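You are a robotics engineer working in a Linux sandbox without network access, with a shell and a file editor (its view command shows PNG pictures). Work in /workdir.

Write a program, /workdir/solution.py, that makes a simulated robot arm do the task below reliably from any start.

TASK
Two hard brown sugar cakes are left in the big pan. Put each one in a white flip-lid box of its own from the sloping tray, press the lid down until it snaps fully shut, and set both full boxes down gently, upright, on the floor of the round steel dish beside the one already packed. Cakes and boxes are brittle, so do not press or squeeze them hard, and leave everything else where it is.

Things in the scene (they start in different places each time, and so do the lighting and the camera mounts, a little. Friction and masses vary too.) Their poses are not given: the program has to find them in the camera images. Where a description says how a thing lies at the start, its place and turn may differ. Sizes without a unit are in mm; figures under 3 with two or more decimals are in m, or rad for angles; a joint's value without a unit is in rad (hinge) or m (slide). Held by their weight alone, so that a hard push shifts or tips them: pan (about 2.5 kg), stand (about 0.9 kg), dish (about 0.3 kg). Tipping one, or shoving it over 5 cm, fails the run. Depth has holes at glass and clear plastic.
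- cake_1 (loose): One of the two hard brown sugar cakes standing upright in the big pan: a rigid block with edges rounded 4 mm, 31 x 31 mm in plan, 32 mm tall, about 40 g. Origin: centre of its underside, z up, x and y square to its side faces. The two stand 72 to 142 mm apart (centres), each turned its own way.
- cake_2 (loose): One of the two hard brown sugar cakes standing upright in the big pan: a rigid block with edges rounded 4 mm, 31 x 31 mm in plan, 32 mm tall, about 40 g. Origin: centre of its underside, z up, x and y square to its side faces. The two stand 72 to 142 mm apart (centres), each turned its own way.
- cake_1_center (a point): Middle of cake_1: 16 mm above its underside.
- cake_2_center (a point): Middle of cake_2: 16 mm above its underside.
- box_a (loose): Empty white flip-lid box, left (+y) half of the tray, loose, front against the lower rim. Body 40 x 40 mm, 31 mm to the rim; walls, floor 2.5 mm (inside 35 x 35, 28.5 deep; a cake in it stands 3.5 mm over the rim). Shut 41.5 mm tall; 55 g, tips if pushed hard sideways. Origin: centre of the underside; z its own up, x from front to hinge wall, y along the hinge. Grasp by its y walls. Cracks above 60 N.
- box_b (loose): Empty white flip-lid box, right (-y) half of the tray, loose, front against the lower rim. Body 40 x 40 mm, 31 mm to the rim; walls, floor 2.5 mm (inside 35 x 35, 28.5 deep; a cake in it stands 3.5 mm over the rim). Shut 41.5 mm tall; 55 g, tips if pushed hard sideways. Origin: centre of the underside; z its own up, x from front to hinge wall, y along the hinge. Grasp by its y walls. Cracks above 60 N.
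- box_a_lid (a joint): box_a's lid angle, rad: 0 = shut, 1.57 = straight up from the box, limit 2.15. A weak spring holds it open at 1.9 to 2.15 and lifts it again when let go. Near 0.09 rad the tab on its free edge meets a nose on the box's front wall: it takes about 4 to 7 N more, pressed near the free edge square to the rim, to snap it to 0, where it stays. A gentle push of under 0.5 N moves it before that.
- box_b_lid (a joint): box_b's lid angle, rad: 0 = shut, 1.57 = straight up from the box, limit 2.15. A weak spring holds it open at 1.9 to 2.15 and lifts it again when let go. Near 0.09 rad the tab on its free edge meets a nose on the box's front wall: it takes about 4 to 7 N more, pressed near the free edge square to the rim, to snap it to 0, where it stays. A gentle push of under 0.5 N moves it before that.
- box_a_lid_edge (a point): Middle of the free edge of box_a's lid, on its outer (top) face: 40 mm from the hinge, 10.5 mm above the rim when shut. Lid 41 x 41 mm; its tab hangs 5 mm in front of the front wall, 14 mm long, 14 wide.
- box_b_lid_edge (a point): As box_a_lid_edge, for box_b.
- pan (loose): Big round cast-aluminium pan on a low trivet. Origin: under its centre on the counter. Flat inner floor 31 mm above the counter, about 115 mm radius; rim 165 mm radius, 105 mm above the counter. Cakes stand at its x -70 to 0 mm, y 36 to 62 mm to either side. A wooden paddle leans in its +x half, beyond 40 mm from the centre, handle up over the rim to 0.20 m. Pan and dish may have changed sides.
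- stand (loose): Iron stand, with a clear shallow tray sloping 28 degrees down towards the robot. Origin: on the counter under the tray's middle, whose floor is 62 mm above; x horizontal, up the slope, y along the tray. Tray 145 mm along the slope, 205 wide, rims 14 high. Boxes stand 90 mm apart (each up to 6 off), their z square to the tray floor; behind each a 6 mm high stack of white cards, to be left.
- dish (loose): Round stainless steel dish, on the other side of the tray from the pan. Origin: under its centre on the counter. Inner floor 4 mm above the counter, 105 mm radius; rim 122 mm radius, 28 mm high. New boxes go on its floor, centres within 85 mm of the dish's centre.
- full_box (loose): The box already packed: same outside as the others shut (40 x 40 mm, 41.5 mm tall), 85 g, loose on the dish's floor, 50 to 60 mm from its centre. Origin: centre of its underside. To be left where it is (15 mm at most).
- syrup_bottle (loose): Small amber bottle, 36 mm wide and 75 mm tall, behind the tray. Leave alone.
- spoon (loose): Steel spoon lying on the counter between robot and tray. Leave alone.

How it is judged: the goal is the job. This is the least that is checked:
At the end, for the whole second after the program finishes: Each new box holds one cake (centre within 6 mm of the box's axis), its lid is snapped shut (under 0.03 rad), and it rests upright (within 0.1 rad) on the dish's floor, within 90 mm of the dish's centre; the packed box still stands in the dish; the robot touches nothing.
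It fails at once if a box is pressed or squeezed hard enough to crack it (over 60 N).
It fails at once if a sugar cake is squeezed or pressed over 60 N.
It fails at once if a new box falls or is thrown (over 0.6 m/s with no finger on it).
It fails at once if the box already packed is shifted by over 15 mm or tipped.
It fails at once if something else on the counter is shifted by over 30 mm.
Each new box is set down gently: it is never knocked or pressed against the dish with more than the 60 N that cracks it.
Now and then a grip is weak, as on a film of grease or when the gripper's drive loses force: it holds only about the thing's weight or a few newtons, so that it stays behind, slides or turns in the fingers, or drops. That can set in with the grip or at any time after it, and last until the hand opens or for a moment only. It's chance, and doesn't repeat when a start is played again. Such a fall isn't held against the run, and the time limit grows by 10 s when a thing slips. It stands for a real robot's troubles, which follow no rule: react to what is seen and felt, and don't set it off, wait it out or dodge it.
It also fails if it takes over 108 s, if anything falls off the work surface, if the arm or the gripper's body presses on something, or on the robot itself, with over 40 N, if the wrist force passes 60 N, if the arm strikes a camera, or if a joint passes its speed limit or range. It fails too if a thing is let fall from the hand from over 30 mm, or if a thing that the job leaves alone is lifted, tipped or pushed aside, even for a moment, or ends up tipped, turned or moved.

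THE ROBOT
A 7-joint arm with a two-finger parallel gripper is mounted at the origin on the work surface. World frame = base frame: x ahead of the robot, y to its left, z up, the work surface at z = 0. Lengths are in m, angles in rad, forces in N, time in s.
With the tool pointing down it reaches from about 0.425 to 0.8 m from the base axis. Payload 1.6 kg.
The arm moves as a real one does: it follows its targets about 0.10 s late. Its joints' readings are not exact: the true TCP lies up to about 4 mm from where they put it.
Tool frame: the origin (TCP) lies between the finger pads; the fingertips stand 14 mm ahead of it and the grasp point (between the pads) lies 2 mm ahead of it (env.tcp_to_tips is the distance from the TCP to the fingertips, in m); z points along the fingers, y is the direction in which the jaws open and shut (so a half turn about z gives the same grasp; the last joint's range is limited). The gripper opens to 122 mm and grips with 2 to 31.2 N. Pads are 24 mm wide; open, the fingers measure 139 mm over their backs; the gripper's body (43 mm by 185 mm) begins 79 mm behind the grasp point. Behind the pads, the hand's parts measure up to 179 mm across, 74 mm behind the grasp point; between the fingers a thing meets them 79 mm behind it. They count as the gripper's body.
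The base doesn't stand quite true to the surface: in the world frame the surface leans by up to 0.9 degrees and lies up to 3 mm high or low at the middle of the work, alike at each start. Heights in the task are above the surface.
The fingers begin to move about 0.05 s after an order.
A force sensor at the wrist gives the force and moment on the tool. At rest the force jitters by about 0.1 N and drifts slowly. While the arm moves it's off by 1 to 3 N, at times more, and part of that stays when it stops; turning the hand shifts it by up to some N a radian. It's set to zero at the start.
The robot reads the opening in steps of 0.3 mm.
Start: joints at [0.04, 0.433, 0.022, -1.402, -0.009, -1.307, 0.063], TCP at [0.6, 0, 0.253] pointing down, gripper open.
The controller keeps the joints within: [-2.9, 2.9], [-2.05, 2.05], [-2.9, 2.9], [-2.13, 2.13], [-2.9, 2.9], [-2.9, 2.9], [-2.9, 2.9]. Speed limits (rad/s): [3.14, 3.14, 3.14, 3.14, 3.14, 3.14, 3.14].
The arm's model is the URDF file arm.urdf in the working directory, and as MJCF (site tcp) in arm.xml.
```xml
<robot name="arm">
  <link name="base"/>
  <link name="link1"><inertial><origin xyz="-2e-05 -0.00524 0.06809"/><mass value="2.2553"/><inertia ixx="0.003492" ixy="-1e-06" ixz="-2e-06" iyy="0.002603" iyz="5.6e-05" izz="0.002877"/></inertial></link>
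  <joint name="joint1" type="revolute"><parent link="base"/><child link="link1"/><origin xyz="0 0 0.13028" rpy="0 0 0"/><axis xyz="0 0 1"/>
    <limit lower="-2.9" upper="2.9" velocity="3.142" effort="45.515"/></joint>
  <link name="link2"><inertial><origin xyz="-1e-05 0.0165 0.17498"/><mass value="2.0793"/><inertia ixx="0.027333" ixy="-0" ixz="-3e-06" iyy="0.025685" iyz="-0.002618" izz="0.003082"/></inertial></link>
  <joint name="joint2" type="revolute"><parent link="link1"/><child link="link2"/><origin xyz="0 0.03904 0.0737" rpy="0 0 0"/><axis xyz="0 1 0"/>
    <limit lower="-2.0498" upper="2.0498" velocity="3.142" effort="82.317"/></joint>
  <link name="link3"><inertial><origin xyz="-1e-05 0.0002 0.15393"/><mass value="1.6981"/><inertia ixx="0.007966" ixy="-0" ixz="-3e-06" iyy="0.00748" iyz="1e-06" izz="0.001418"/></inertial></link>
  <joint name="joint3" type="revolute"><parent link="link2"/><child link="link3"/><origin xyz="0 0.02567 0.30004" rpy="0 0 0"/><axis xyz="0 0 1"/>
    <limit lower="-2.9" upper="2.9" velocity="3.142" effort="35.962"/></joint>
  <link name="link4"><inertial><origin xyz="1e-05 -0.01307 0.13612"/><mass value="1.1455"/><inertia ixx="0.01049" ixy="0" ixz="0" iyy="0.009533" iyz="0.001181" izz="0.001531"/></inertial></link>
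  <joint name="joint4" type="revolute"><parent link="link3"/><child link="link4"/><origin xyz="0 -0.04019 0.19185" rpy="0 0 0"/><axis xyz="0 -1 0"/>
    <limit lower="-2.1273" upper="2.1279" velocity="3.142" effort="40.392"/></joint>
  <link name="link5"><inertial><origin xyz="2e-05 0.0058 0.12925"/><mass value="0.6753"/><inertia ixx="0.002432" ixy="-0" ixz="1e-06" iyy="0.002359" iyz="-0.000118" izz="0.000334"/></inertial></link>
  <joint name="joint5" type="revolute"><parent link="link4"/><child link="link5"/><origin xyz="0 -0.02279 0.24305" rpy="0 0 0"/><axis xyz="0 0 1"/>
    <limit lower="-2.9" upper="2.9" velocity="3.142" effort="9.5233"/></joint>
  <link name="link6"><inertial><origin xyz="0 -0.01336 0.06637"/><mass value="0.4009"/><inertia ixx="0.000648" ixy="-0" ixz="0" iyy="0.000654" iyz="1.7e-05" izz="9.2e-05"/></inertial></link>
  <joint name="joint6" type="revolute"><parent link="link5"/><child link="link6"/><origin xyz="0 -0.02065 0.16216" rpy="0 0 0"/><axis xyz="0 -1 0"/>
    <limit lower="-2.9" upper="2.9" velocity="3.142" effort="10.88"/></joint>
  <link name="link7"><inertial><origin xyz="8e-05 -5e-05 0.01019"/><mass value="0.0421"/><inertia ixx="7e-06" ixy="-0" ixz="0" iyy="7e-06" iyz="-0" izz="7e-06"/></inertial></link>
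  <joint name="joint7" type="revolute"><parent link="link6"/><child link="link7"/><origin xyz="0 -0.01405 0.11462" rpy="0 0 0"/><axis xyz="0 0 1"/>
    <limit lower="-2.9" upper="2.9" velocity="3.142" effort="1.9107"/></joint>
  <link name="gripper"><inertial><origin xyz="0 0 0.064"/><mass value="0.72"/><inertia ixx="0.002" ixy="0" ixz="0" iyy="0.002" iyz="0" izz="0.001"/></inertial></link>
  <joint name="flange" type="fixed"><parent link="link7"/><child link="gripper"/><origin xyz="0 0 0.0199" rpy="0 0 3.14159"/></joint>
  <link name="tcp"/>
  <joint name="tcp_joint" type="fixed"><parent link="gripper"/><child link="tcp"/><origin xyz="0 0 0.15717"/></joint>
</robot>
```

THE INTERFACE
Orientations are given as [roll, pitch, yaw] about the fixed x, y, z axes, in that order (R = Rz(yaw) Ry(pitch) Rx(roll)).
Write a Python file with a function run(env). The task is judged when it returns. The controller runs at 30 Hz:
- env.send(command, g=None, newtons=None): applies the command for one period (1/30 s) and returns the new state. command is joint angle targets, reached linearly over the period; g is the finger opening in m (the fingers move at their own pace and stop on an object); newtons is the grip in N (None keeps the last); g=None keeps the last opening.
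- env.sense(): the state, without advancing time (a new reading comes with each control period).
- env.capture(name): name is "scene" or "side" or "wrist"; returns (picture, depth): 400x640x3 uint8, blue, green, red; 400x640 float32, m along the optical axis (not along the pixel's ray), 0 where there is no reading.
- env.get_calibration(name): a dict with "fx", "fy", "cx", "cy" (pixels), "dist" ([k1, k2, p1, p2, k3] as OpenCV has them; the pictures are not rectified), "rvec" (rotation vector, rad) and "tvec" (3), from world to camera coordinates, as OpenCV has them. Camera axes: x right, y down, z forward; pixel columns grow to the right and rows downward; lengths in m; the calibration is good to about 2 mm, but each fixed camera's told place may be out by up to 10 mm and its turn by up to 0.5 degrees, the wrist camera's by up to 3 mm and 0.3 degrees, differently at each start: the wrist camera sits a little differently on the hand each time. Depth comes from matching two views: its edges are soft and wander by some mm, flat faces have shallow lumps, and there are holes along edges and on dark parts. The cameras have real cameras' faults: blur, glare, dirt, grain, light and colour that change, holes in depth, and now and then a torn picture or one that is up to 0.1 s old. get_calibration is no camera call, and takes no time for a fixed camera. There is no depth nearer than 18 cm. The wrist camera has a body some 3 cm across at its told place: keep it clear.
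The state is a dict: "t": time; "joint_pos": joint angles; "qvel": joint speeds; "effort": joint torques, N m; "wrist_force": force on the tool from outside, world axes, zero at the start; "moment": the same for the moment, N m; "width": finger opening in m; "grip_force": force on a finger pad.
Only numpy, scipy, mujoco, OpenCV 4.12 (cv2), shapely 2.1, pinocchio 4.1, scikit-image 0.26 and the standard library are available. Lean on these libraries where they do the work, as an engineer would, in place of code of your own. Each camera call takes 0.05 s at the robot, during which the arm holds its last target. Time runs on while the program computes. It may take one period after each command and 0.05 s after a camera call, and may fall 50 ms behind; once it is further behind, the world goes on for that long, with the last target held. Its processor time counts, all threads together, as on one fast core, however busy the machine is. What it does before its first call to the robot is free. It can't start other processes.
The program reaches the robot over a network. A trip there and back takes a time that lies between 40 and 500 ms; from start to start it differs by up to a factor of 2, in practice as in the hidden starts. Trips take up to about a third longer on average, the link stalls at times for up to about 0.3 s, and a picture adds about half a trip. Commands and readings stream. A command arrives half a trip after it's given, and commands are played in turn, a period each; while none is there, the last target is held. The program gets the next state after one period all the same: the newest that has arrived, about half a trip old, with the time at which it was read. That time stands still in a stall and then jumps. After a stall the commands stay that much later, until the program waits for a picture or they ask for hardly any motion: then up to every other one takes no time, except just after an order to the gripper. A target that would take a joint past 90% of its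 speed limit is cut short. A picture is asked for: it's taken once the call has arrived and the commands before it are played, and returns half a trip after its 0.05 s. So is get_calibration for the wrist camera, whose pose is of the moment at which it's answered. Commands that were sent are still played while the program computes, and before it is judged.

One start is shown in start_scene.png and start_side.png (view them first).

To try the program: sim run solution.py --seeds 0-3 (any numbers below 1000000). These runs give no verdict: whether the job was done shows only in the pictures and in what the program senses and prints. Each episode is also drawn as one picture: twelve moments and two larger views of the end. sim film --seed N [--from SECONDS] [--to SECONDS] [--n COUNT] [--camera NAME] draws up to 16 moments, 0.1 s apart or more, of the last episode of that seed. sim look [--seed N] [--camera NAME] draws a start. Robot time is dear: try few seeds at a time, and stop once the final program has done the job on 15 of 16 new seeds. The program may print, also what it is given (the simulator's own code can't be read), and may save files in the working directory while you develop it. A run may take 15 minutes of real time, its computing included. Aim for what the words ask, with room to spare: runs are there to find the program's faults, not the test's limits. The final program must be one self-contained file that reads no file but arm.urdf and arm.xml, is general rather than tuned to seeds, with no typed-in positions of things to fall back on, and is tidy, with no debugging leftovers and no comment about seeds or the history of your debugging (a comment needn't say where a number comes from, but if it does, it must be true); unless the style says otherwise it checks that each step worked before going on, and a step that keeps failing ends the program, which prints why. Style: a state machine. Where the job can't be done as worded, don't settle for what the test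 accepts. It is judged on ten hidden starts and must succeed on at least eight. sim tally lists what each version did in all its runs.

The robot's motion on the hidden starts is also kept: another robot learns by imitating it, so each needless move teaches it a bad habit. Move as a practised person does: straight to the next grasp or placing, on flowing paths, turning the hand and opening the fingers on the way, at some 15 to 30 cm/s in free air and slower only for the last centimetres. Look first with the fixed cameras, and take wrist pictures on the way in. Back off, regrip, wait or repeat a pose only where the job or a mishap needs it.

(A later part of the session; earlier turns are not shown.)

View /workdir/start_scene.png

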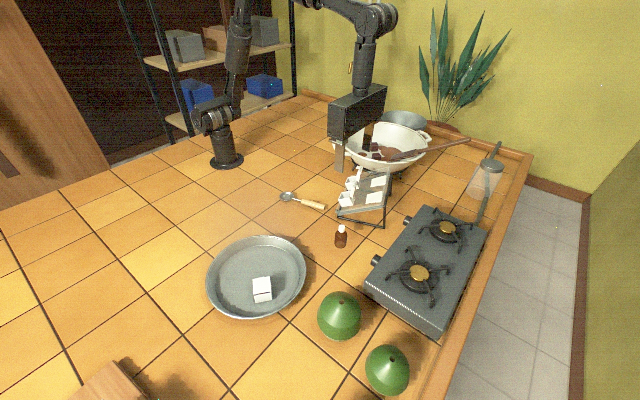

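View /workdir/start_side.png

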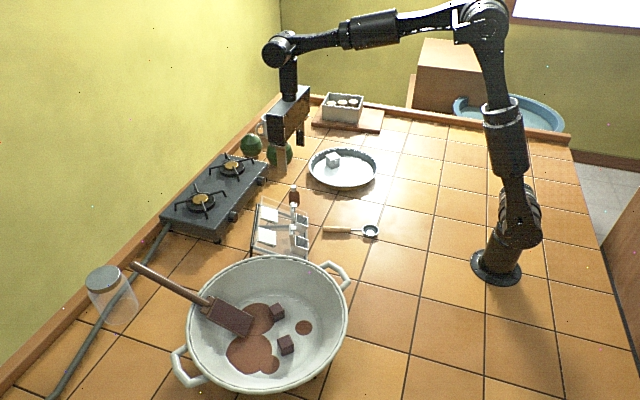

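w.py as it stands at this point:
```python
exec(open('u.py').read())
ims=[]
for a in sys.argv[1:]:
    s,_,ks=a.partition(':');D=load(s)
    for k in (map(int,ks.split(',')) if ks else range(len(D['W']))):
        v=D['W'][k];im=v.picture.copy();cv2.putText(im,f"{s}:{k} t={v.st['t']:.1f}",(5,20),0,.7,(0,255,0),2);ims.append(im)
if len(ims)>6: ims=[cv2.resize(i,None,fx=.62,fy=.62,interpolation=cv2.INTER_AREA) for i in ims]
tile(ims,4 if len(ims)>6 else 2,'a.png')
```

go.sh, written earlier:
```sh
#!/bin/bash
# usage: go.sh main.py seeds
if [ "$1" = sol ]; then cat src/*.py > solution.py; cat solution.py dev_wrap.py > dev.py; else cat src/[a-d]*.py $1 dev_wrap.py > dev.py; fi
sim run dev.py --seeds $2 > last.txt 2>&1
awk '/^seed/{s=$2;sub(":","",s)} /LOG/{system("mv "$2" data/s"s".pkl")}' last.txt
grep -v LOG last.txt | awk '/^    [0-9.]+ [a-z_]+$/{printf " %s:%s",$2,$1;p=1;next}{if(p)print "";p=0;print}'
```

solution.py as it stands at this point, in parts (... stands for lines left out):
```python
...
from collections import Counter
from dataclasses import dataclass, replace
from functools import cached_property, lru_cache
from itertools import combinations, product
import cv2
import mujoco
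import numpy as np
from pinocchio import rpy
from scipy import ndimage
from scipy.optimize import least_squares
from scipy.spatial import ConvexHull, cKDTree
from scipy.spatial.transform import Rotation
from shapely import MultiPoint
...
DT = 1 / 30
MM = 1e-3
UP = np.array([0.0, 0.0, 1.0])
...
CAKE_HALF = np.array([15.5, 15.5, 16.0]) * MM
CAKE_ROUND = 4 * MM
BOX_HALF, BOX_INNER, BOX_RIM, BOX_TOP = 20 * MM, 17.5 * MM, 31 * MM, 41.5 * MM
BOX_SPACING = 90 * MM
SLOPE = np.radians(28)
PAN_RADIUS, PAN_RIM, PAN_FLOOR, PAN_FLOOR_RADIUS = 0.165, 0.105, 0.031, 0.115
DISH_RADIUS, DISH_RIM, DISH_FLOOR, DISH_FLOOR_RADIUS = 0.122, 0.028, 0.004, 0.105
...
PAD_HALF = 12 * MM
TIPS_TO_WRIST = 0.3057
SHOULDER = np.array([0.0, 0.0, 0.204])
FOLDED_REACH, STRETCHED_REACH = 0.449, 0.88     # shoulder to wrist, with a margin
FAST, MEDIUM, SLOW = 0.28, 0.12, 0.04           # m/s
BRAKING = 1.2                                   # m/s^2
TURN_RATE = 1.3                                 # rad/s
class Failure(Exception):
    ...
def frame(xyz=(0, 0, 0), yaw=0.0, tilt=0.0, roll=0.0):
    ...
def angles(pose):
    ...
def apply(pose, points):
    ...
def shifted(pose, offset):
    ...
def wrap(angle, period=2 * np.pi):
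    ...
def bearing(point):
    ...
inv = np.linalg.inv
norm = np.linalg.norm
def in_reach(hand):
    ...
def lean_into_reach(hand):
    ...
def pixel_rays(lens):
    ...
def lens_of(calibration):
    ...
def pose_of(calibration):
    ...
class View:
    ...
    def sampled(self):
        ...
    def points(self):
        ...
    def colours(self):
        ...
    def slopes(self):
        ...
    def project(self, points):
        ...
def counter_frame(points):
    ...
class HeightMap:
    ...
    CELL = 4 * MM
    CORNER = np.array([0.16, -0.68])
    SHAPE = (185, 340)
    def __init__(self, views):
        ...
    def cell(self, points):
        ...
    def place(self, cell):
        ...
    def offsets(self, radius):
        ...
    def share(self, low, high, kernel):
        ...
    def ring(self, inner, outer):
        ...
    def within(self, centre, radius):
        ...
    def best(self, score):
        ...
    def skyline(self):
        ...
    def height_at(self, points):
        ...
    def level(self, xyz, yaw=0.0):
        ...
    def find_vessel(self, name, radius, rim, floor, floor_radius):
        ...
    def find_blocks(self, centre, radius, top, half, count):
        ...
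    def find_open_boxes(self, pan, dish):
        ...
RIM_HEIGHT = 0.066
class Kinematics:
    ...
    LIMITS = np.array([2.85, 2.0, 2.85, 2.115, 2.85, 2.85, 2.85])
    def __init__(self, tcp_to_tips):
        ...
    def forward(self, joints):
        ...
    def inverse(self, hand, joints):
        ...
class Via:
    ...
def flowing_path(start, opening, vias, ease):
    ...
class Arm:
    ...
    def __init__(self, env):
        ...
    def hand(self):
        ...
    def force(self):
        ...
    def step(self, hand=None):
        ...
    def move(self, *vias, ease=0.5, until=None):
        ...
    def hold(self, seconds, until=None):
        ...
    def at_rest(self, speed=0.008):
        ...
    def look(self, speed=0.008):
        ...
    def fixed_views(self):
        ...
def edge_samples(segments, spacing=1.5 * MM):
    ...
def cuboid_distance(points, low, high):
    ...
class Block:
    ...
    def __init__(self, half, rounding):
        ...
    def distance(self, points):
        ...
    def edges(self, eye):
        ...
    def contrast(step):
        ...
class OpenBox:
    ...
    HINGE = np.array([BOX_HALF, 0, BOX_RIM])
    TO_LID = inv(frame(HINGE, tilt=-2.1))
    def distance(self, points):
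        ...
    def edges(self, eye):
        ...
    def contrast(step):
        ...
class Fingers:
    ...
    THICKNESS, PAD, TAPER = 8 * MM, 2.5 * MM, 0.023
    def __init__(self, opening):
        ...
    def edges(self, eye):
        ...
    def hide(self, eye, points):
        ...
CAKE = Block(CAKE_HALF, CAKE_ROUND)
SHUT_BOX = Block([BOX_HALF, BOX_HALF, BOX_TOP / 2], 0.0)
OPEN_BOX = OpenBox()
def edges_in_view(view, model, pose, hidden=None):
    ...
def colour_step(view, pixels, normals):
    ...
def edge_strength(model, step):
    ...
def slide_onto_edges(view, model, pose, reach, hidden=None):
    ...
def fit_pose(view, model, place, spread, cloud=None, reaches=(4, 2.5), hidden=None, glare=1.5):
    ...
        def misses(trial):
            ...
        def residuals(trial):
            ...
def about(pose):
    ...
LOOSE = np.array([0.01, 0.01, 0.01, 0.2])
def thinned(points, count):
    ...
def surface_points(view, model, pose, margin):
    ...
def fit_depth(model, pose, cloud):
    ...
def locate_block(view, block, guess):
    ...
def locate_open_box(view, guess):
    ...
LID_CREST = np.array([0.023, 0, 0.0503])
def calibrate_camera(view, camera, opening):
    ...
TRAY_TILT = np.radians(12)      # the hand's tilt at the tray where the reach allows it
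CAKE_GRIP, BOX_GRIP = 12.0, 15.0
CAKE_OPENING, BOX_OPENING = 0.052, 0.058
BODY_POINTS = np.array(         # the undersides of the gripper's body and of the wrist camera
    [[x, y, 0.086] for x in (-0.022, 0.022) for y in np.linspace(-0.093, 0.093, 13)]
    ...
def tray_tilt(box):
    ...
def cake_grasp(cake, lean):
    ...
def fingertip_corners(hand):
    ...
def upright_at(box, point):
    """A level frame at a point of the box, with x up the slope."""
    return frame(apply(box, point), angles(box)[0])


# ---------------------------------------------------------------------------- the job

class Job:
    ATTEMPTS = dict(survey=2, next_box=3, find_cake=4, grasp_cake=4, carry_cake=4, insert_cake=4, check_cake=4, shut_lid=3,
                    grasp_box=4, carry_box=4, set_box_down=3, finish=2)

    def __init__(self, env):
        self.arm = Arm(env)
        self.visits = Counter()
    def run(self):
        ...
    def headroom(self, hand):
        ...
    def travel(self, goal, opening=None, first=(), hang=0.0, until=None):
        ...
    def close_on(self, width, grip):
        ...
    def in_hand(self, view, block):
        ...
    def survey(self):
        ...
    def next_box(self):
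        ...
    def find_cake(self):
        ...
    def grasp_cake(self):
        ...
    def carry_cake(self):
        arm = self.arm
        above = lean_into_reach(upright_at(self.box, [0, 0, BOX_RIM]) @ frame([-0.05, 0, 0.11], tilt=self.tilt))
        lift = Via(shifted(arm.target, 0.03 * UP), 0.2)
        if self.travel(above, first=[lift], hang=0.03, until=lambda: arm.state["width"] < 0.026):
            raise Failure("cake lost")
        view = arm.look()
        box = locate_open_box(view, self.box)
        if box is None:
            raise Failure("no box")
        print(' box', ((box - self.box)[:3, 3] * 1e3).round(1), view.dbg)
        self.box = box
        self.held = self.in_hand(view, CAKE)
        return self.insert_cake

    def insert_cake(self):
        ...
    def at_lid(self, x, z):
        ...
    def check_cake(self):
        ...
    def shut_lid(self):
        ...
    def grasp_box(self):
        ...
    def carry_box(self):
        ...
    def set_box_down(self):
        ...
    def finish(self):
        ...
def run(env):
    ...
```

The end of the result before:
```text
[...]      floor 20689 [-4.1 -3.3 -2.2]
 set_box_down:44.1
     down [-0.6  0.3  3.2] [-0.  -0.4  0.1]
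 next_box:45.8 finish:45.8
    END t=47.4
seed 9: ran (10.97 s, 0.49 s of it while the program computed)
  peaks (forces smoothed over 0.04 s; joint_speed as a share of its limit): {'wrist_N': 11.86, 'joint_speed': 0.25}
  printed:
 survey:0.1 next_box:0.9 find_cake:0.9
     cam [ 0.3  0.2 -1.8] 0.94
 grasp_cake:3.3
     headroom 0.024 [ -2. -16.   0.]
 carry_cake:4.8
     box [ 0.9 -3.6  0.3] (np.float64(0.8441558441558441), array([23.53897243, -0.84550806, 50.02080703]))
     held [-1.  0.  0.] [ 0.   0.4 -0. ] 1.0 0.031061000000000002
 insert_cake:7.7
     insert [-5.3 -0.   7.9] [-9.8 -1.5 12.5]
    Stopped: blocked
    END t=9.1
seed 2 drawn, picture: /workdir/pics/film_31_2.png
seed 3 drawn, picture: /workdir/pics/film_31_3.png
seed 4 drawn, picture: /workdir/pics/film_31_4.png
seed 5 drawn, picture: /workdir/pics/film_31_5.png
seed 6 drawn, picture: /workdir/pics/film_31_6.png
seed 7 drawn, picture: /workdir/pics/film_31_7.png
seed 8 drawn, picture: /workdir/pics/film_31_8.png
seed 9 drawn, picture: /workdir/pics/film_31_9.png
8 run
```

```bash
cd /workdir; cat > t9.py <<'E'
exec(open('u.py').read())
for s in sys.argv[1:]:
  D=load(s);n=N(D,'insert_cake')[0];b=inv(n[3]['box']);held=n[3]['held'];print(s)
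  for q,g,_,st in D['log'][n[1]+4:n[1]+56:3]:
    print(round(st['t'],2),apply(b@KIN.forward(q)@held,[0,0,-.016])*1e3-[0,0,31],apply(b@KIN.forward(st['joint_pos'])@held,[0,0,-.016])*1e3-[0,0,31],b[:3,:3]@st['wrist_force'])
D=load(2)
for q,g,_,st in D['log'][-40::2]: print(round(st['t'],2),KIN.forward(st['joint_pos'])[:3,3]*1e3,round(st['width']*1e3,1),round(st['grip_force'],2))
E
python t9.py 9 3; python w.py 6:1 7:1 9:1 3:1; sim film --seed 9 --from 8.4 --to 9.8 --n 8 --camera wrist
```

View /workdir/pics/a.png

```text
9
7.89 [ 5.78  2.94 94.64] [  6.81   3.13 100.02] [-0.69 -0.2  -0.66]
7.98 [ 4.75  2.42 83.07] [ 6.71  3.25 99.5 ] [-0.45 -0.3  -0.37]
8.08 [ 3.29  1.67 66.11] [ 6.27  3.63 97.21] [ 0.14 -0.26 -0.22]
8.17 [ 1.76  0.9  48.43] [ 5.85  4.86 91.56] [-0.2  -0.64  0.83]
8.28 [ 0.57  0.29 32.98] [ 3.69  5.63 75.22] [ 0.07 -1.31 -0.28]
8.38 [ 0.06  0.03 21.77] [ 1.79  5.55 59.2 ] [-0.16 -1.07 -0.49]
8.48 [-0.   -0.   14.13] [-0.12  4.69 40.84] [-0.05 -0.78  0.22]
8.58 [-0.  -0.   8.6] [-1.1   3.63 27.25] [-1.31 -0.4   0.14]
8.69 [-0.   -0.    4.33] [-1.2   1.77 17.14] [-0.76  0.47 -0.57]
8.78 [-0.   -0.    0.33] [-1.42 -0.09 11.1 ] [-0.32  0.04 -0.12]
8.88 [-0.   -0.   -3.67] [-1.66 -2.05  6.16] [ 0.1   0.48 -1.2 ]
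8.98 [-0.   -0.   -7.67] [-1.94 -3.57  1.98] [-0.28 -0.63 -1.35]
9.09 [ -0.    -0.   -11.61] [-2.52 -2.81 -1.08] [-1.27 -1.15  9.25]
3
9.26 [ 8.41 -1.95 95.26] [  9.23  -2.38 100.03] [-0.67  0.25 -0.44]
9.36 [ 6.94 -1.61 83.73] [ 9.14 -2.87 99.96] [-0.7   0.16 -0.18]
9.44 [ 4.79 -1.11 66.85] [ 8.79 -3.63 99.05] [-1.04  0.04 -0.  ]
9.55 [ 2.57 -0.59 49.24] [ 8.79 -3.24 91.98] [-0.01 -0.85  0.78]
9.65 [ 0.86 -0.2  33.85] [ 6.84 -2.33 77.9 ] [-0.95 -0.35  0.19]
9.74 [ 0.1  -0.02 22.67] [ 4.59 -1.76 62.11] [ 0.73 -0.84  0.02]
9.85 [-0.01  0.   15.03] [ 2.06 -1.15 43.76] [-0.02 -1.23 -0.47]
9.96 [-0.   0.   9.5] [ 0.44 -0.74 29.02] [-0.83 -0.67 -1.29]
10.06 [-0.    0.    5.24] [ 0.11 -0.55 19.43] [-0.69  0.84 -1.13]
10.16 [-0.    0.    1.24] [ 0.18 -0.39 12.66] [-0.68 -0.35 -1.02]
10.26 [-0.    0.   -2.76] [ 0.04 -0.24  7.68] [-0.18 -1.07 -0.38]
10.35 [-0.    0.   -6.76] [-0.12 -0.14  3.83] [-1.07 -0.21 -0.54]
10.45 [ -0.     0.   -10.71] [-0.42 -0.04 -0.24] [-1.52 -0.06 -0.38]
10.55 [ -0.     0.   -13.89] [-0.84  0.04 -4.29] [-0.49  0.29 -0.23]
10.65 [ -0.     0.   -15.41] [-1.36  0.13 -8.32] [-1.67 -0.08 -1.08]
10.75 [  0.     0.   -15.68] [ -1.96   0.22 -12.03] [-0.46  0.15 -1.44]
10.84 [  0.     0.   -15.68] [ -2.37   0.27 -14.4 ] [-0.73  0.19 -0.94]
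10.94 [  0.     0.   -15.68] [ -2.26   0.24 -15.48] [-0.55 -0.17 -0.45]
5.04 [402.09 208.36  50.14] 52.0 0.0
5.11 [401.3  209.52  49.64] 52.0 0.0
5.17 [400.84 209.98  49.45] 50.6 0.0
5.24 [400.61 210.24  49.35] 41.2 0.0
5.31 [400.37 210.44  49.31] 31.1 12.01
5.38 [400.38 210.58  49.3 ] 31.1 12.0
5.42 [400.37 210.58  49.31] 31.1 12.0
5.51 [400.29 210.64  49.29] 31.1 5.06
5.56 [400.26 210.7   49.26] 31.1 2.11
5.64 [400.24 210.76  49.23] 31.1 1.88
5.71 [400.17 210.82  49.14] 31.1 1.87
5.78 [399.84 210.8   49.16] 31.1 1.87
5.81 [399.74 210.78  49.21] 31.1 1.87
5.91 [398.58 209.87  50.  ] 31.1 1.87
5.97 [396.89 208.48  51.51] 31.1 1.87
6.03 [396.06 207.82  55.29] 31.1 1.87
6.08 [396.57 208.07  61.65] 30.7 1.81
6.17 [397.52 207.92  79.53] 5.6 0.0
6.24 [396.77 206.83  93.14] 1.4 0.0
6.28 [395.86 205.86 100.07] 0.7 0.0
picture: /workdir/pics/part_0_9.png
```

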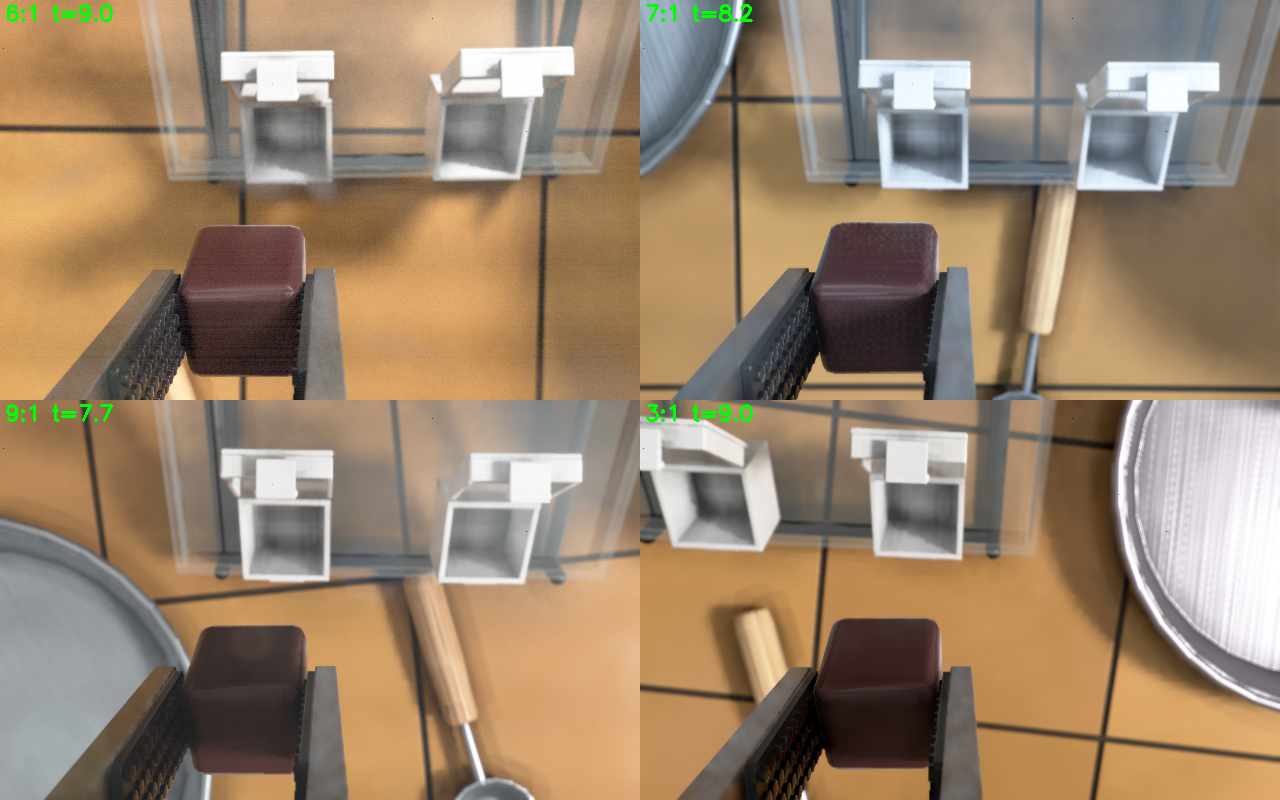

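```bash
cd /workdir; cat > j.py <<'E'
exec(open('u.py').read())
D=load(sys.argv[1]);L=[l for l in D['log'] if float(sys.argv[2])<l[3]['t']<float(sys.argv[3])]
t=np.array([l[3]['t'] for l in L]);M=np.array([l[3]['joint_pos'] for l in L])*1e3;Q=np.array([l[0] for l in L])*1e3;E=np.array([l[3]['effort'] for l in L])
Qd=np.array([np.interp(t-.3,t,q) for q in Q.T]).T
plot([(f'q{j+1}',t,np.c_[M[:,j],Qd[:,j]]) for j in (0,2,3,4)]+[('e1,e3',t,E[:,[0,2]]),('err1,3,5',t,(M-Qd)[:,[0,2,4]].clip(-20,20)),('err2,4,6',t,(M-Qd)[:,[1,3,5]].clip(-20,20))],'b.png',1400,160)
E
python j.py 3 8.7 17.5
```

View /workdir/pics/b.png

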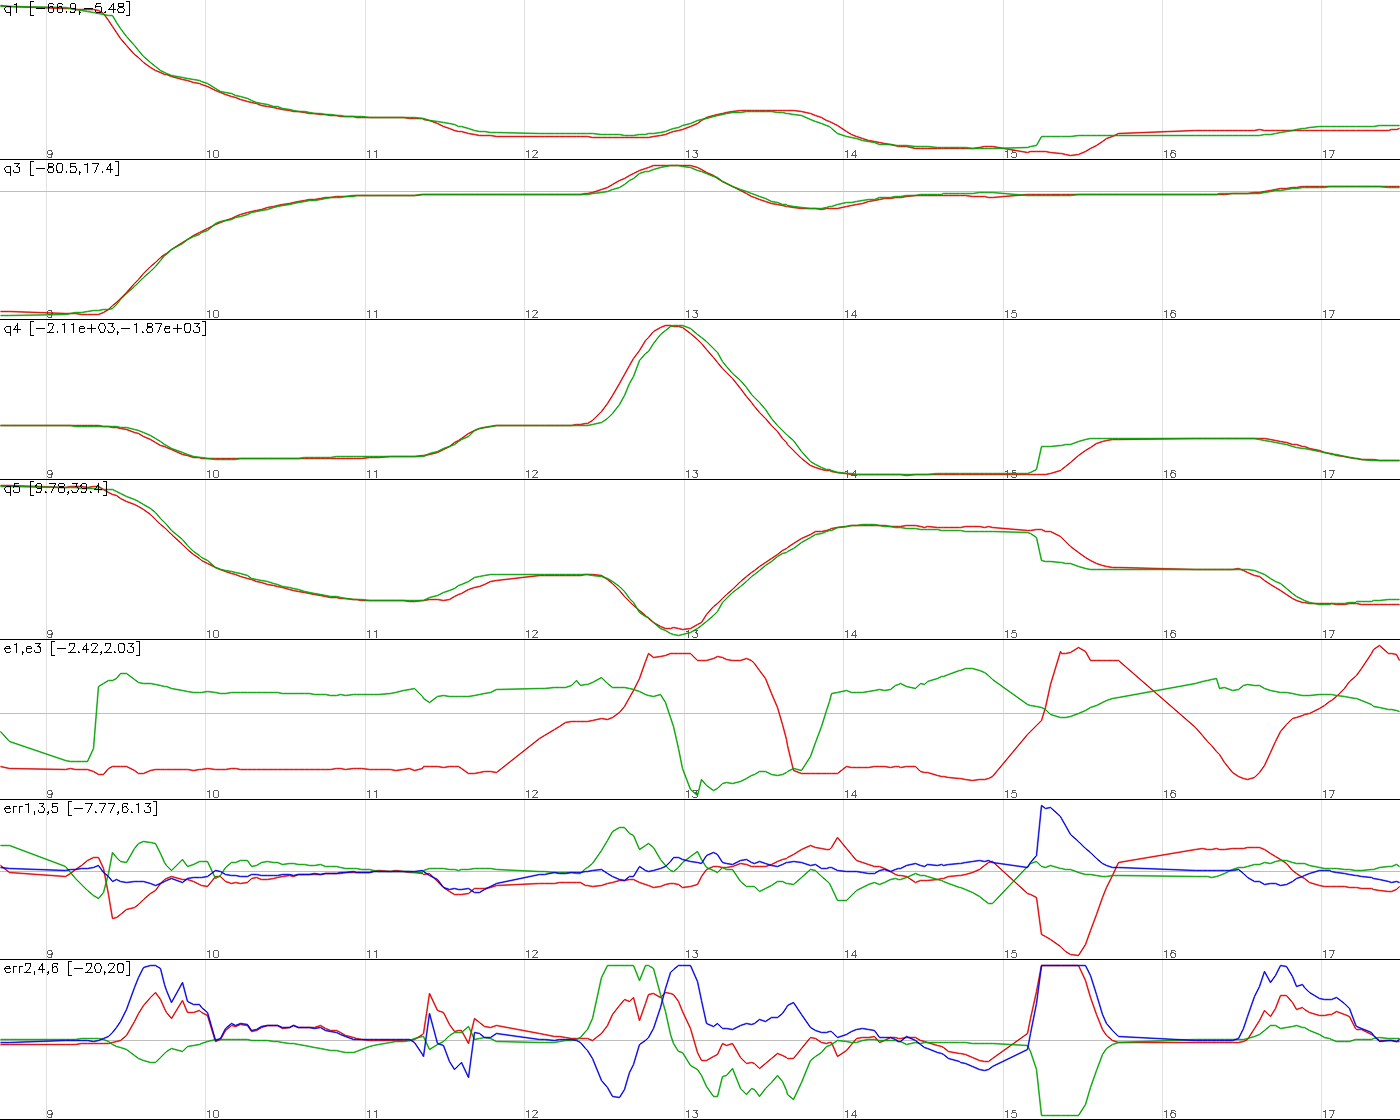

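```bash
cd /workdir; cat > ex2.py <<'E'

def run(env):
    arm=Arm(env)
    arm.move(Via(frame([.48,0,.19],0,.1)),ease=.8); arm.hold(1.5)
    q0=arm.joints.copy(); sg=np.array([1,1,-1,1,1,1,1.])
    for a in (.012,0,-.012,-.008,.012,0):
        arm.joints=q0+a*sg; arm.hold(2)
    for i in range(180):
        arm.joints=q0+.015*sg*(1-np.cos(i/90*2*np.pi)); arm.step()
    arm.hold(1)
E
./go.sh ex2.py 100; cat > t10.py <<'E'
exec(open('u.py').read())
D=load(100);L=D['log'][60:]
t=np.array([l[3]['t'] for l in L]);M=np.array([l[3]['joint_pos'] for l in L]);Q=np.array([l[0] for l in L]);E=np.array([l[3]['effort'] for l in L]);V=np.array([l[3]['qvel'] for l in L])
G=[]
for q in M: KIN.data.qpos[:]=q;mujoco.mj_forward(KIN.model,KIN.data);G.append(KIN.data.qfrc_bias.copy())
E=E-np.array(G)
plot([(f'q{j+1}',t,np.c_[(M-Q[0])[:,j]*1e3,(Q-Q[0])[:,j]*1e3,E[:,j]*3]) for j in range(7)],'b.png',1500,170)
st=np.where(abs(np.diff(Q[:,0]))>.003)[0]+1
for j in range(7):
    A=[];b=[]
    for k,i in enumerate(st):
        s=slice(i+20,i+62);e=Q[i,j]-M[s,j];I=np.r_[0,np.cumsum((e[1:]+e[:-1])/2*np.diff(t[s]))];A.append(np.c_[e,I,-V[s,j],np.tile(np.eye(len(st))[k],(len(e),1))]);b.append(E[s,j])
    A=np.vstack(A);b=np.hstack(b);x=np.linalg.lstsq(A,b,rcond=None)[0];print(j+1,x[:3],(A@x-b).std(),b.std(),'fric',np.median(E[V[:,j]>.015,j]),np.median(E[V[:,j]<-.015,j]))
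E
python t10.py
```

View /workdir/pics/b.png

```text
seed 100: ran (23.82 s)
  peaks (forces smoothed over 0.04 s; joint_speed as a share of its limit): {'wrist_N': 2.65, 'joint_speed': 0.27}
  printed:
    END t=21.8
seed 100 drawn, picture: /workdir/pics/film_32_100.png
1 run
Traceback (most recent call last):
  File "/workdir/t10.py", line 2, in <module>
    D=load(100);L=D['log'][60:]
  File "<string>", line 10, in load
KeyError: 'scene'
```

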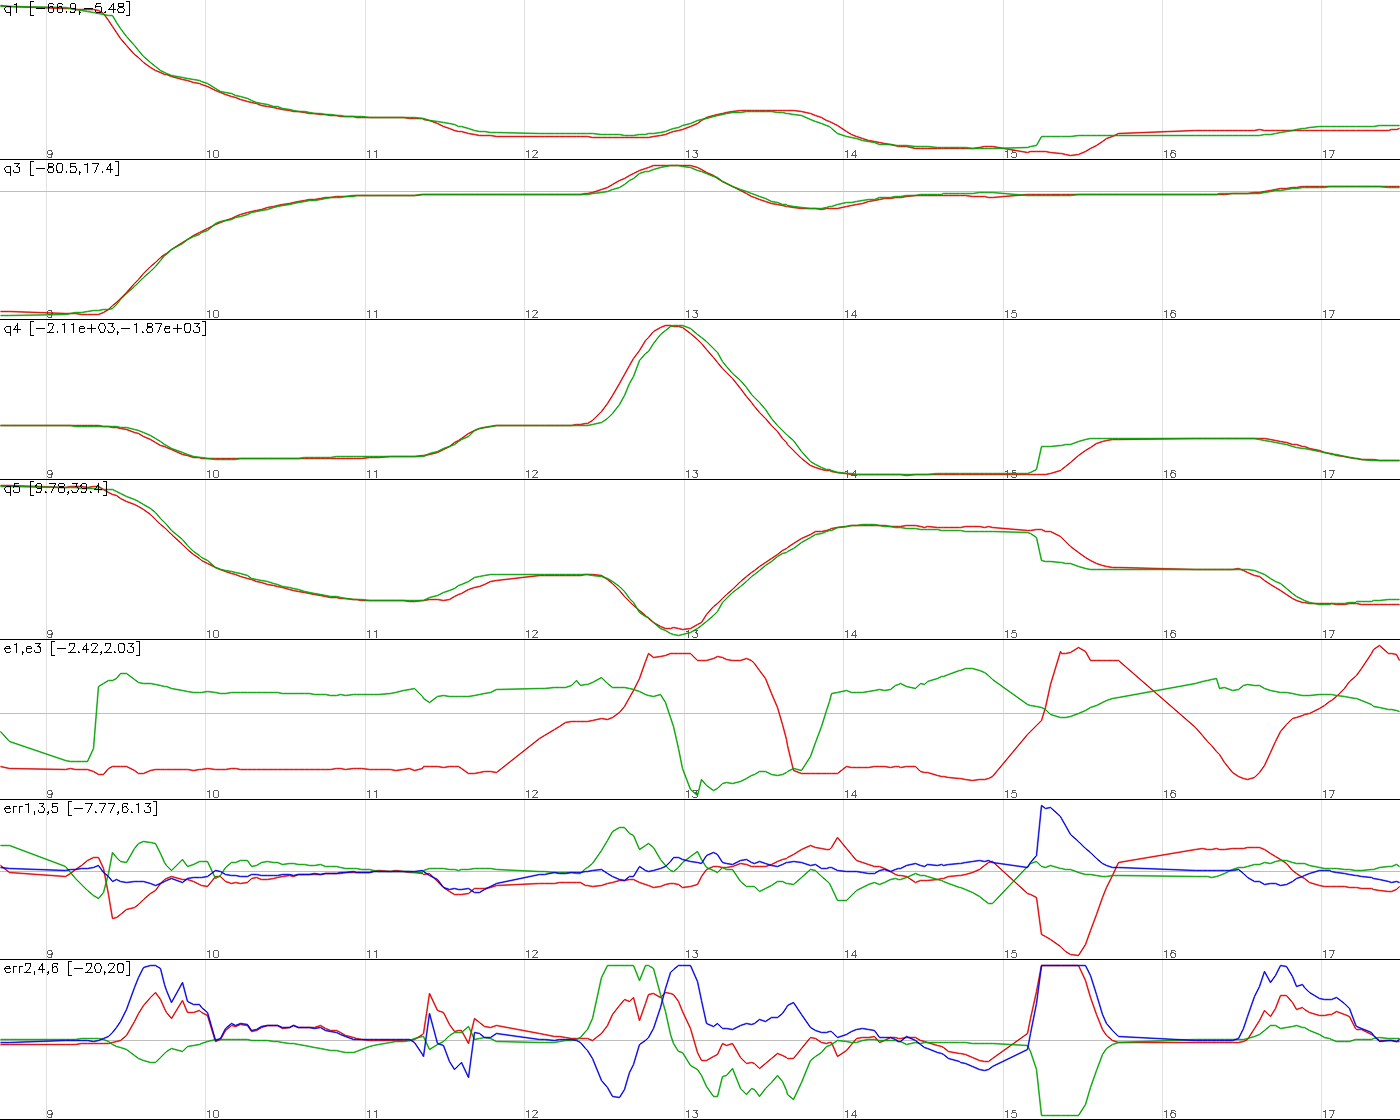

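```bash
cd /workdir; sed -i "s/D=load(100)/D=pickle.load(open('data\/s100.pkl','rb'))/" t10.py; python t10.py; cat > t11.py <<'E'
exec(open('u.py').read())
S=[]
for s,a,b in((9,6.3,9.2),(7,6.8,9.7),(6,7.5,10.5)):
  L=[l for l in load(s)['log'] if a<l[3]['t']<b]
  t=np.array([l[3]['t'] for l in L]);M=np.array([l[3]['joint_pos'] for l in L])*1e3;Q=np.array([l[0] for l in L])*1e3;E=np.array([l[3]['effort'] for l in L])
  S+=[(f'{s} q{j+1}',t,np.c_[(np.c_[M[:,j],Q[:,j]]-Q[-1,j]).clip(-50,50),(E[:,j]-E[:,j].mean()*(j>0))*5]) for j in (0,3)]
plot(S,'a.png',900,150)
E
python t11.py
```

View /workdir/pics/b.png

View /workdir/pics/a.png

```text
1 [ 174.95 1282.27   29.66] 0.21356440147106717 1.6256265281452553 fric 1.6941961962543064 -1.644534872075163
2 [ 276.36 4501.25    7.71] 0.08712508722164188 4.652416644935174 fric 5.24894884330082 -5.391322743558092
3 [42.91 62.86  0.08] 0.007971236523781317 1.1776236592184304 fric 1.2038172518123584 -1.2365134200682097
4 [ 3.44 83.35 -0.23] 0.006492327674664052 2.2532598623765736 fric 2.252987627666486 -2.3749360339957217
5 [36.75 28.09  0.45] 0.006720192965141742 0.376470763456857 fric 0.3713469608992662 -0.37806648151270306
6 [ 218.99 1340.55    0.47] 0.02231691862152467 0.2901387281477581 fric 0.27784752241437405 -0.33190722793241106
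7 [ 31.43 133.39  -0.06] 0.004631917027164812 0.07522796681389918 fric 0.07694421201095732 -0.07943257660488676
```

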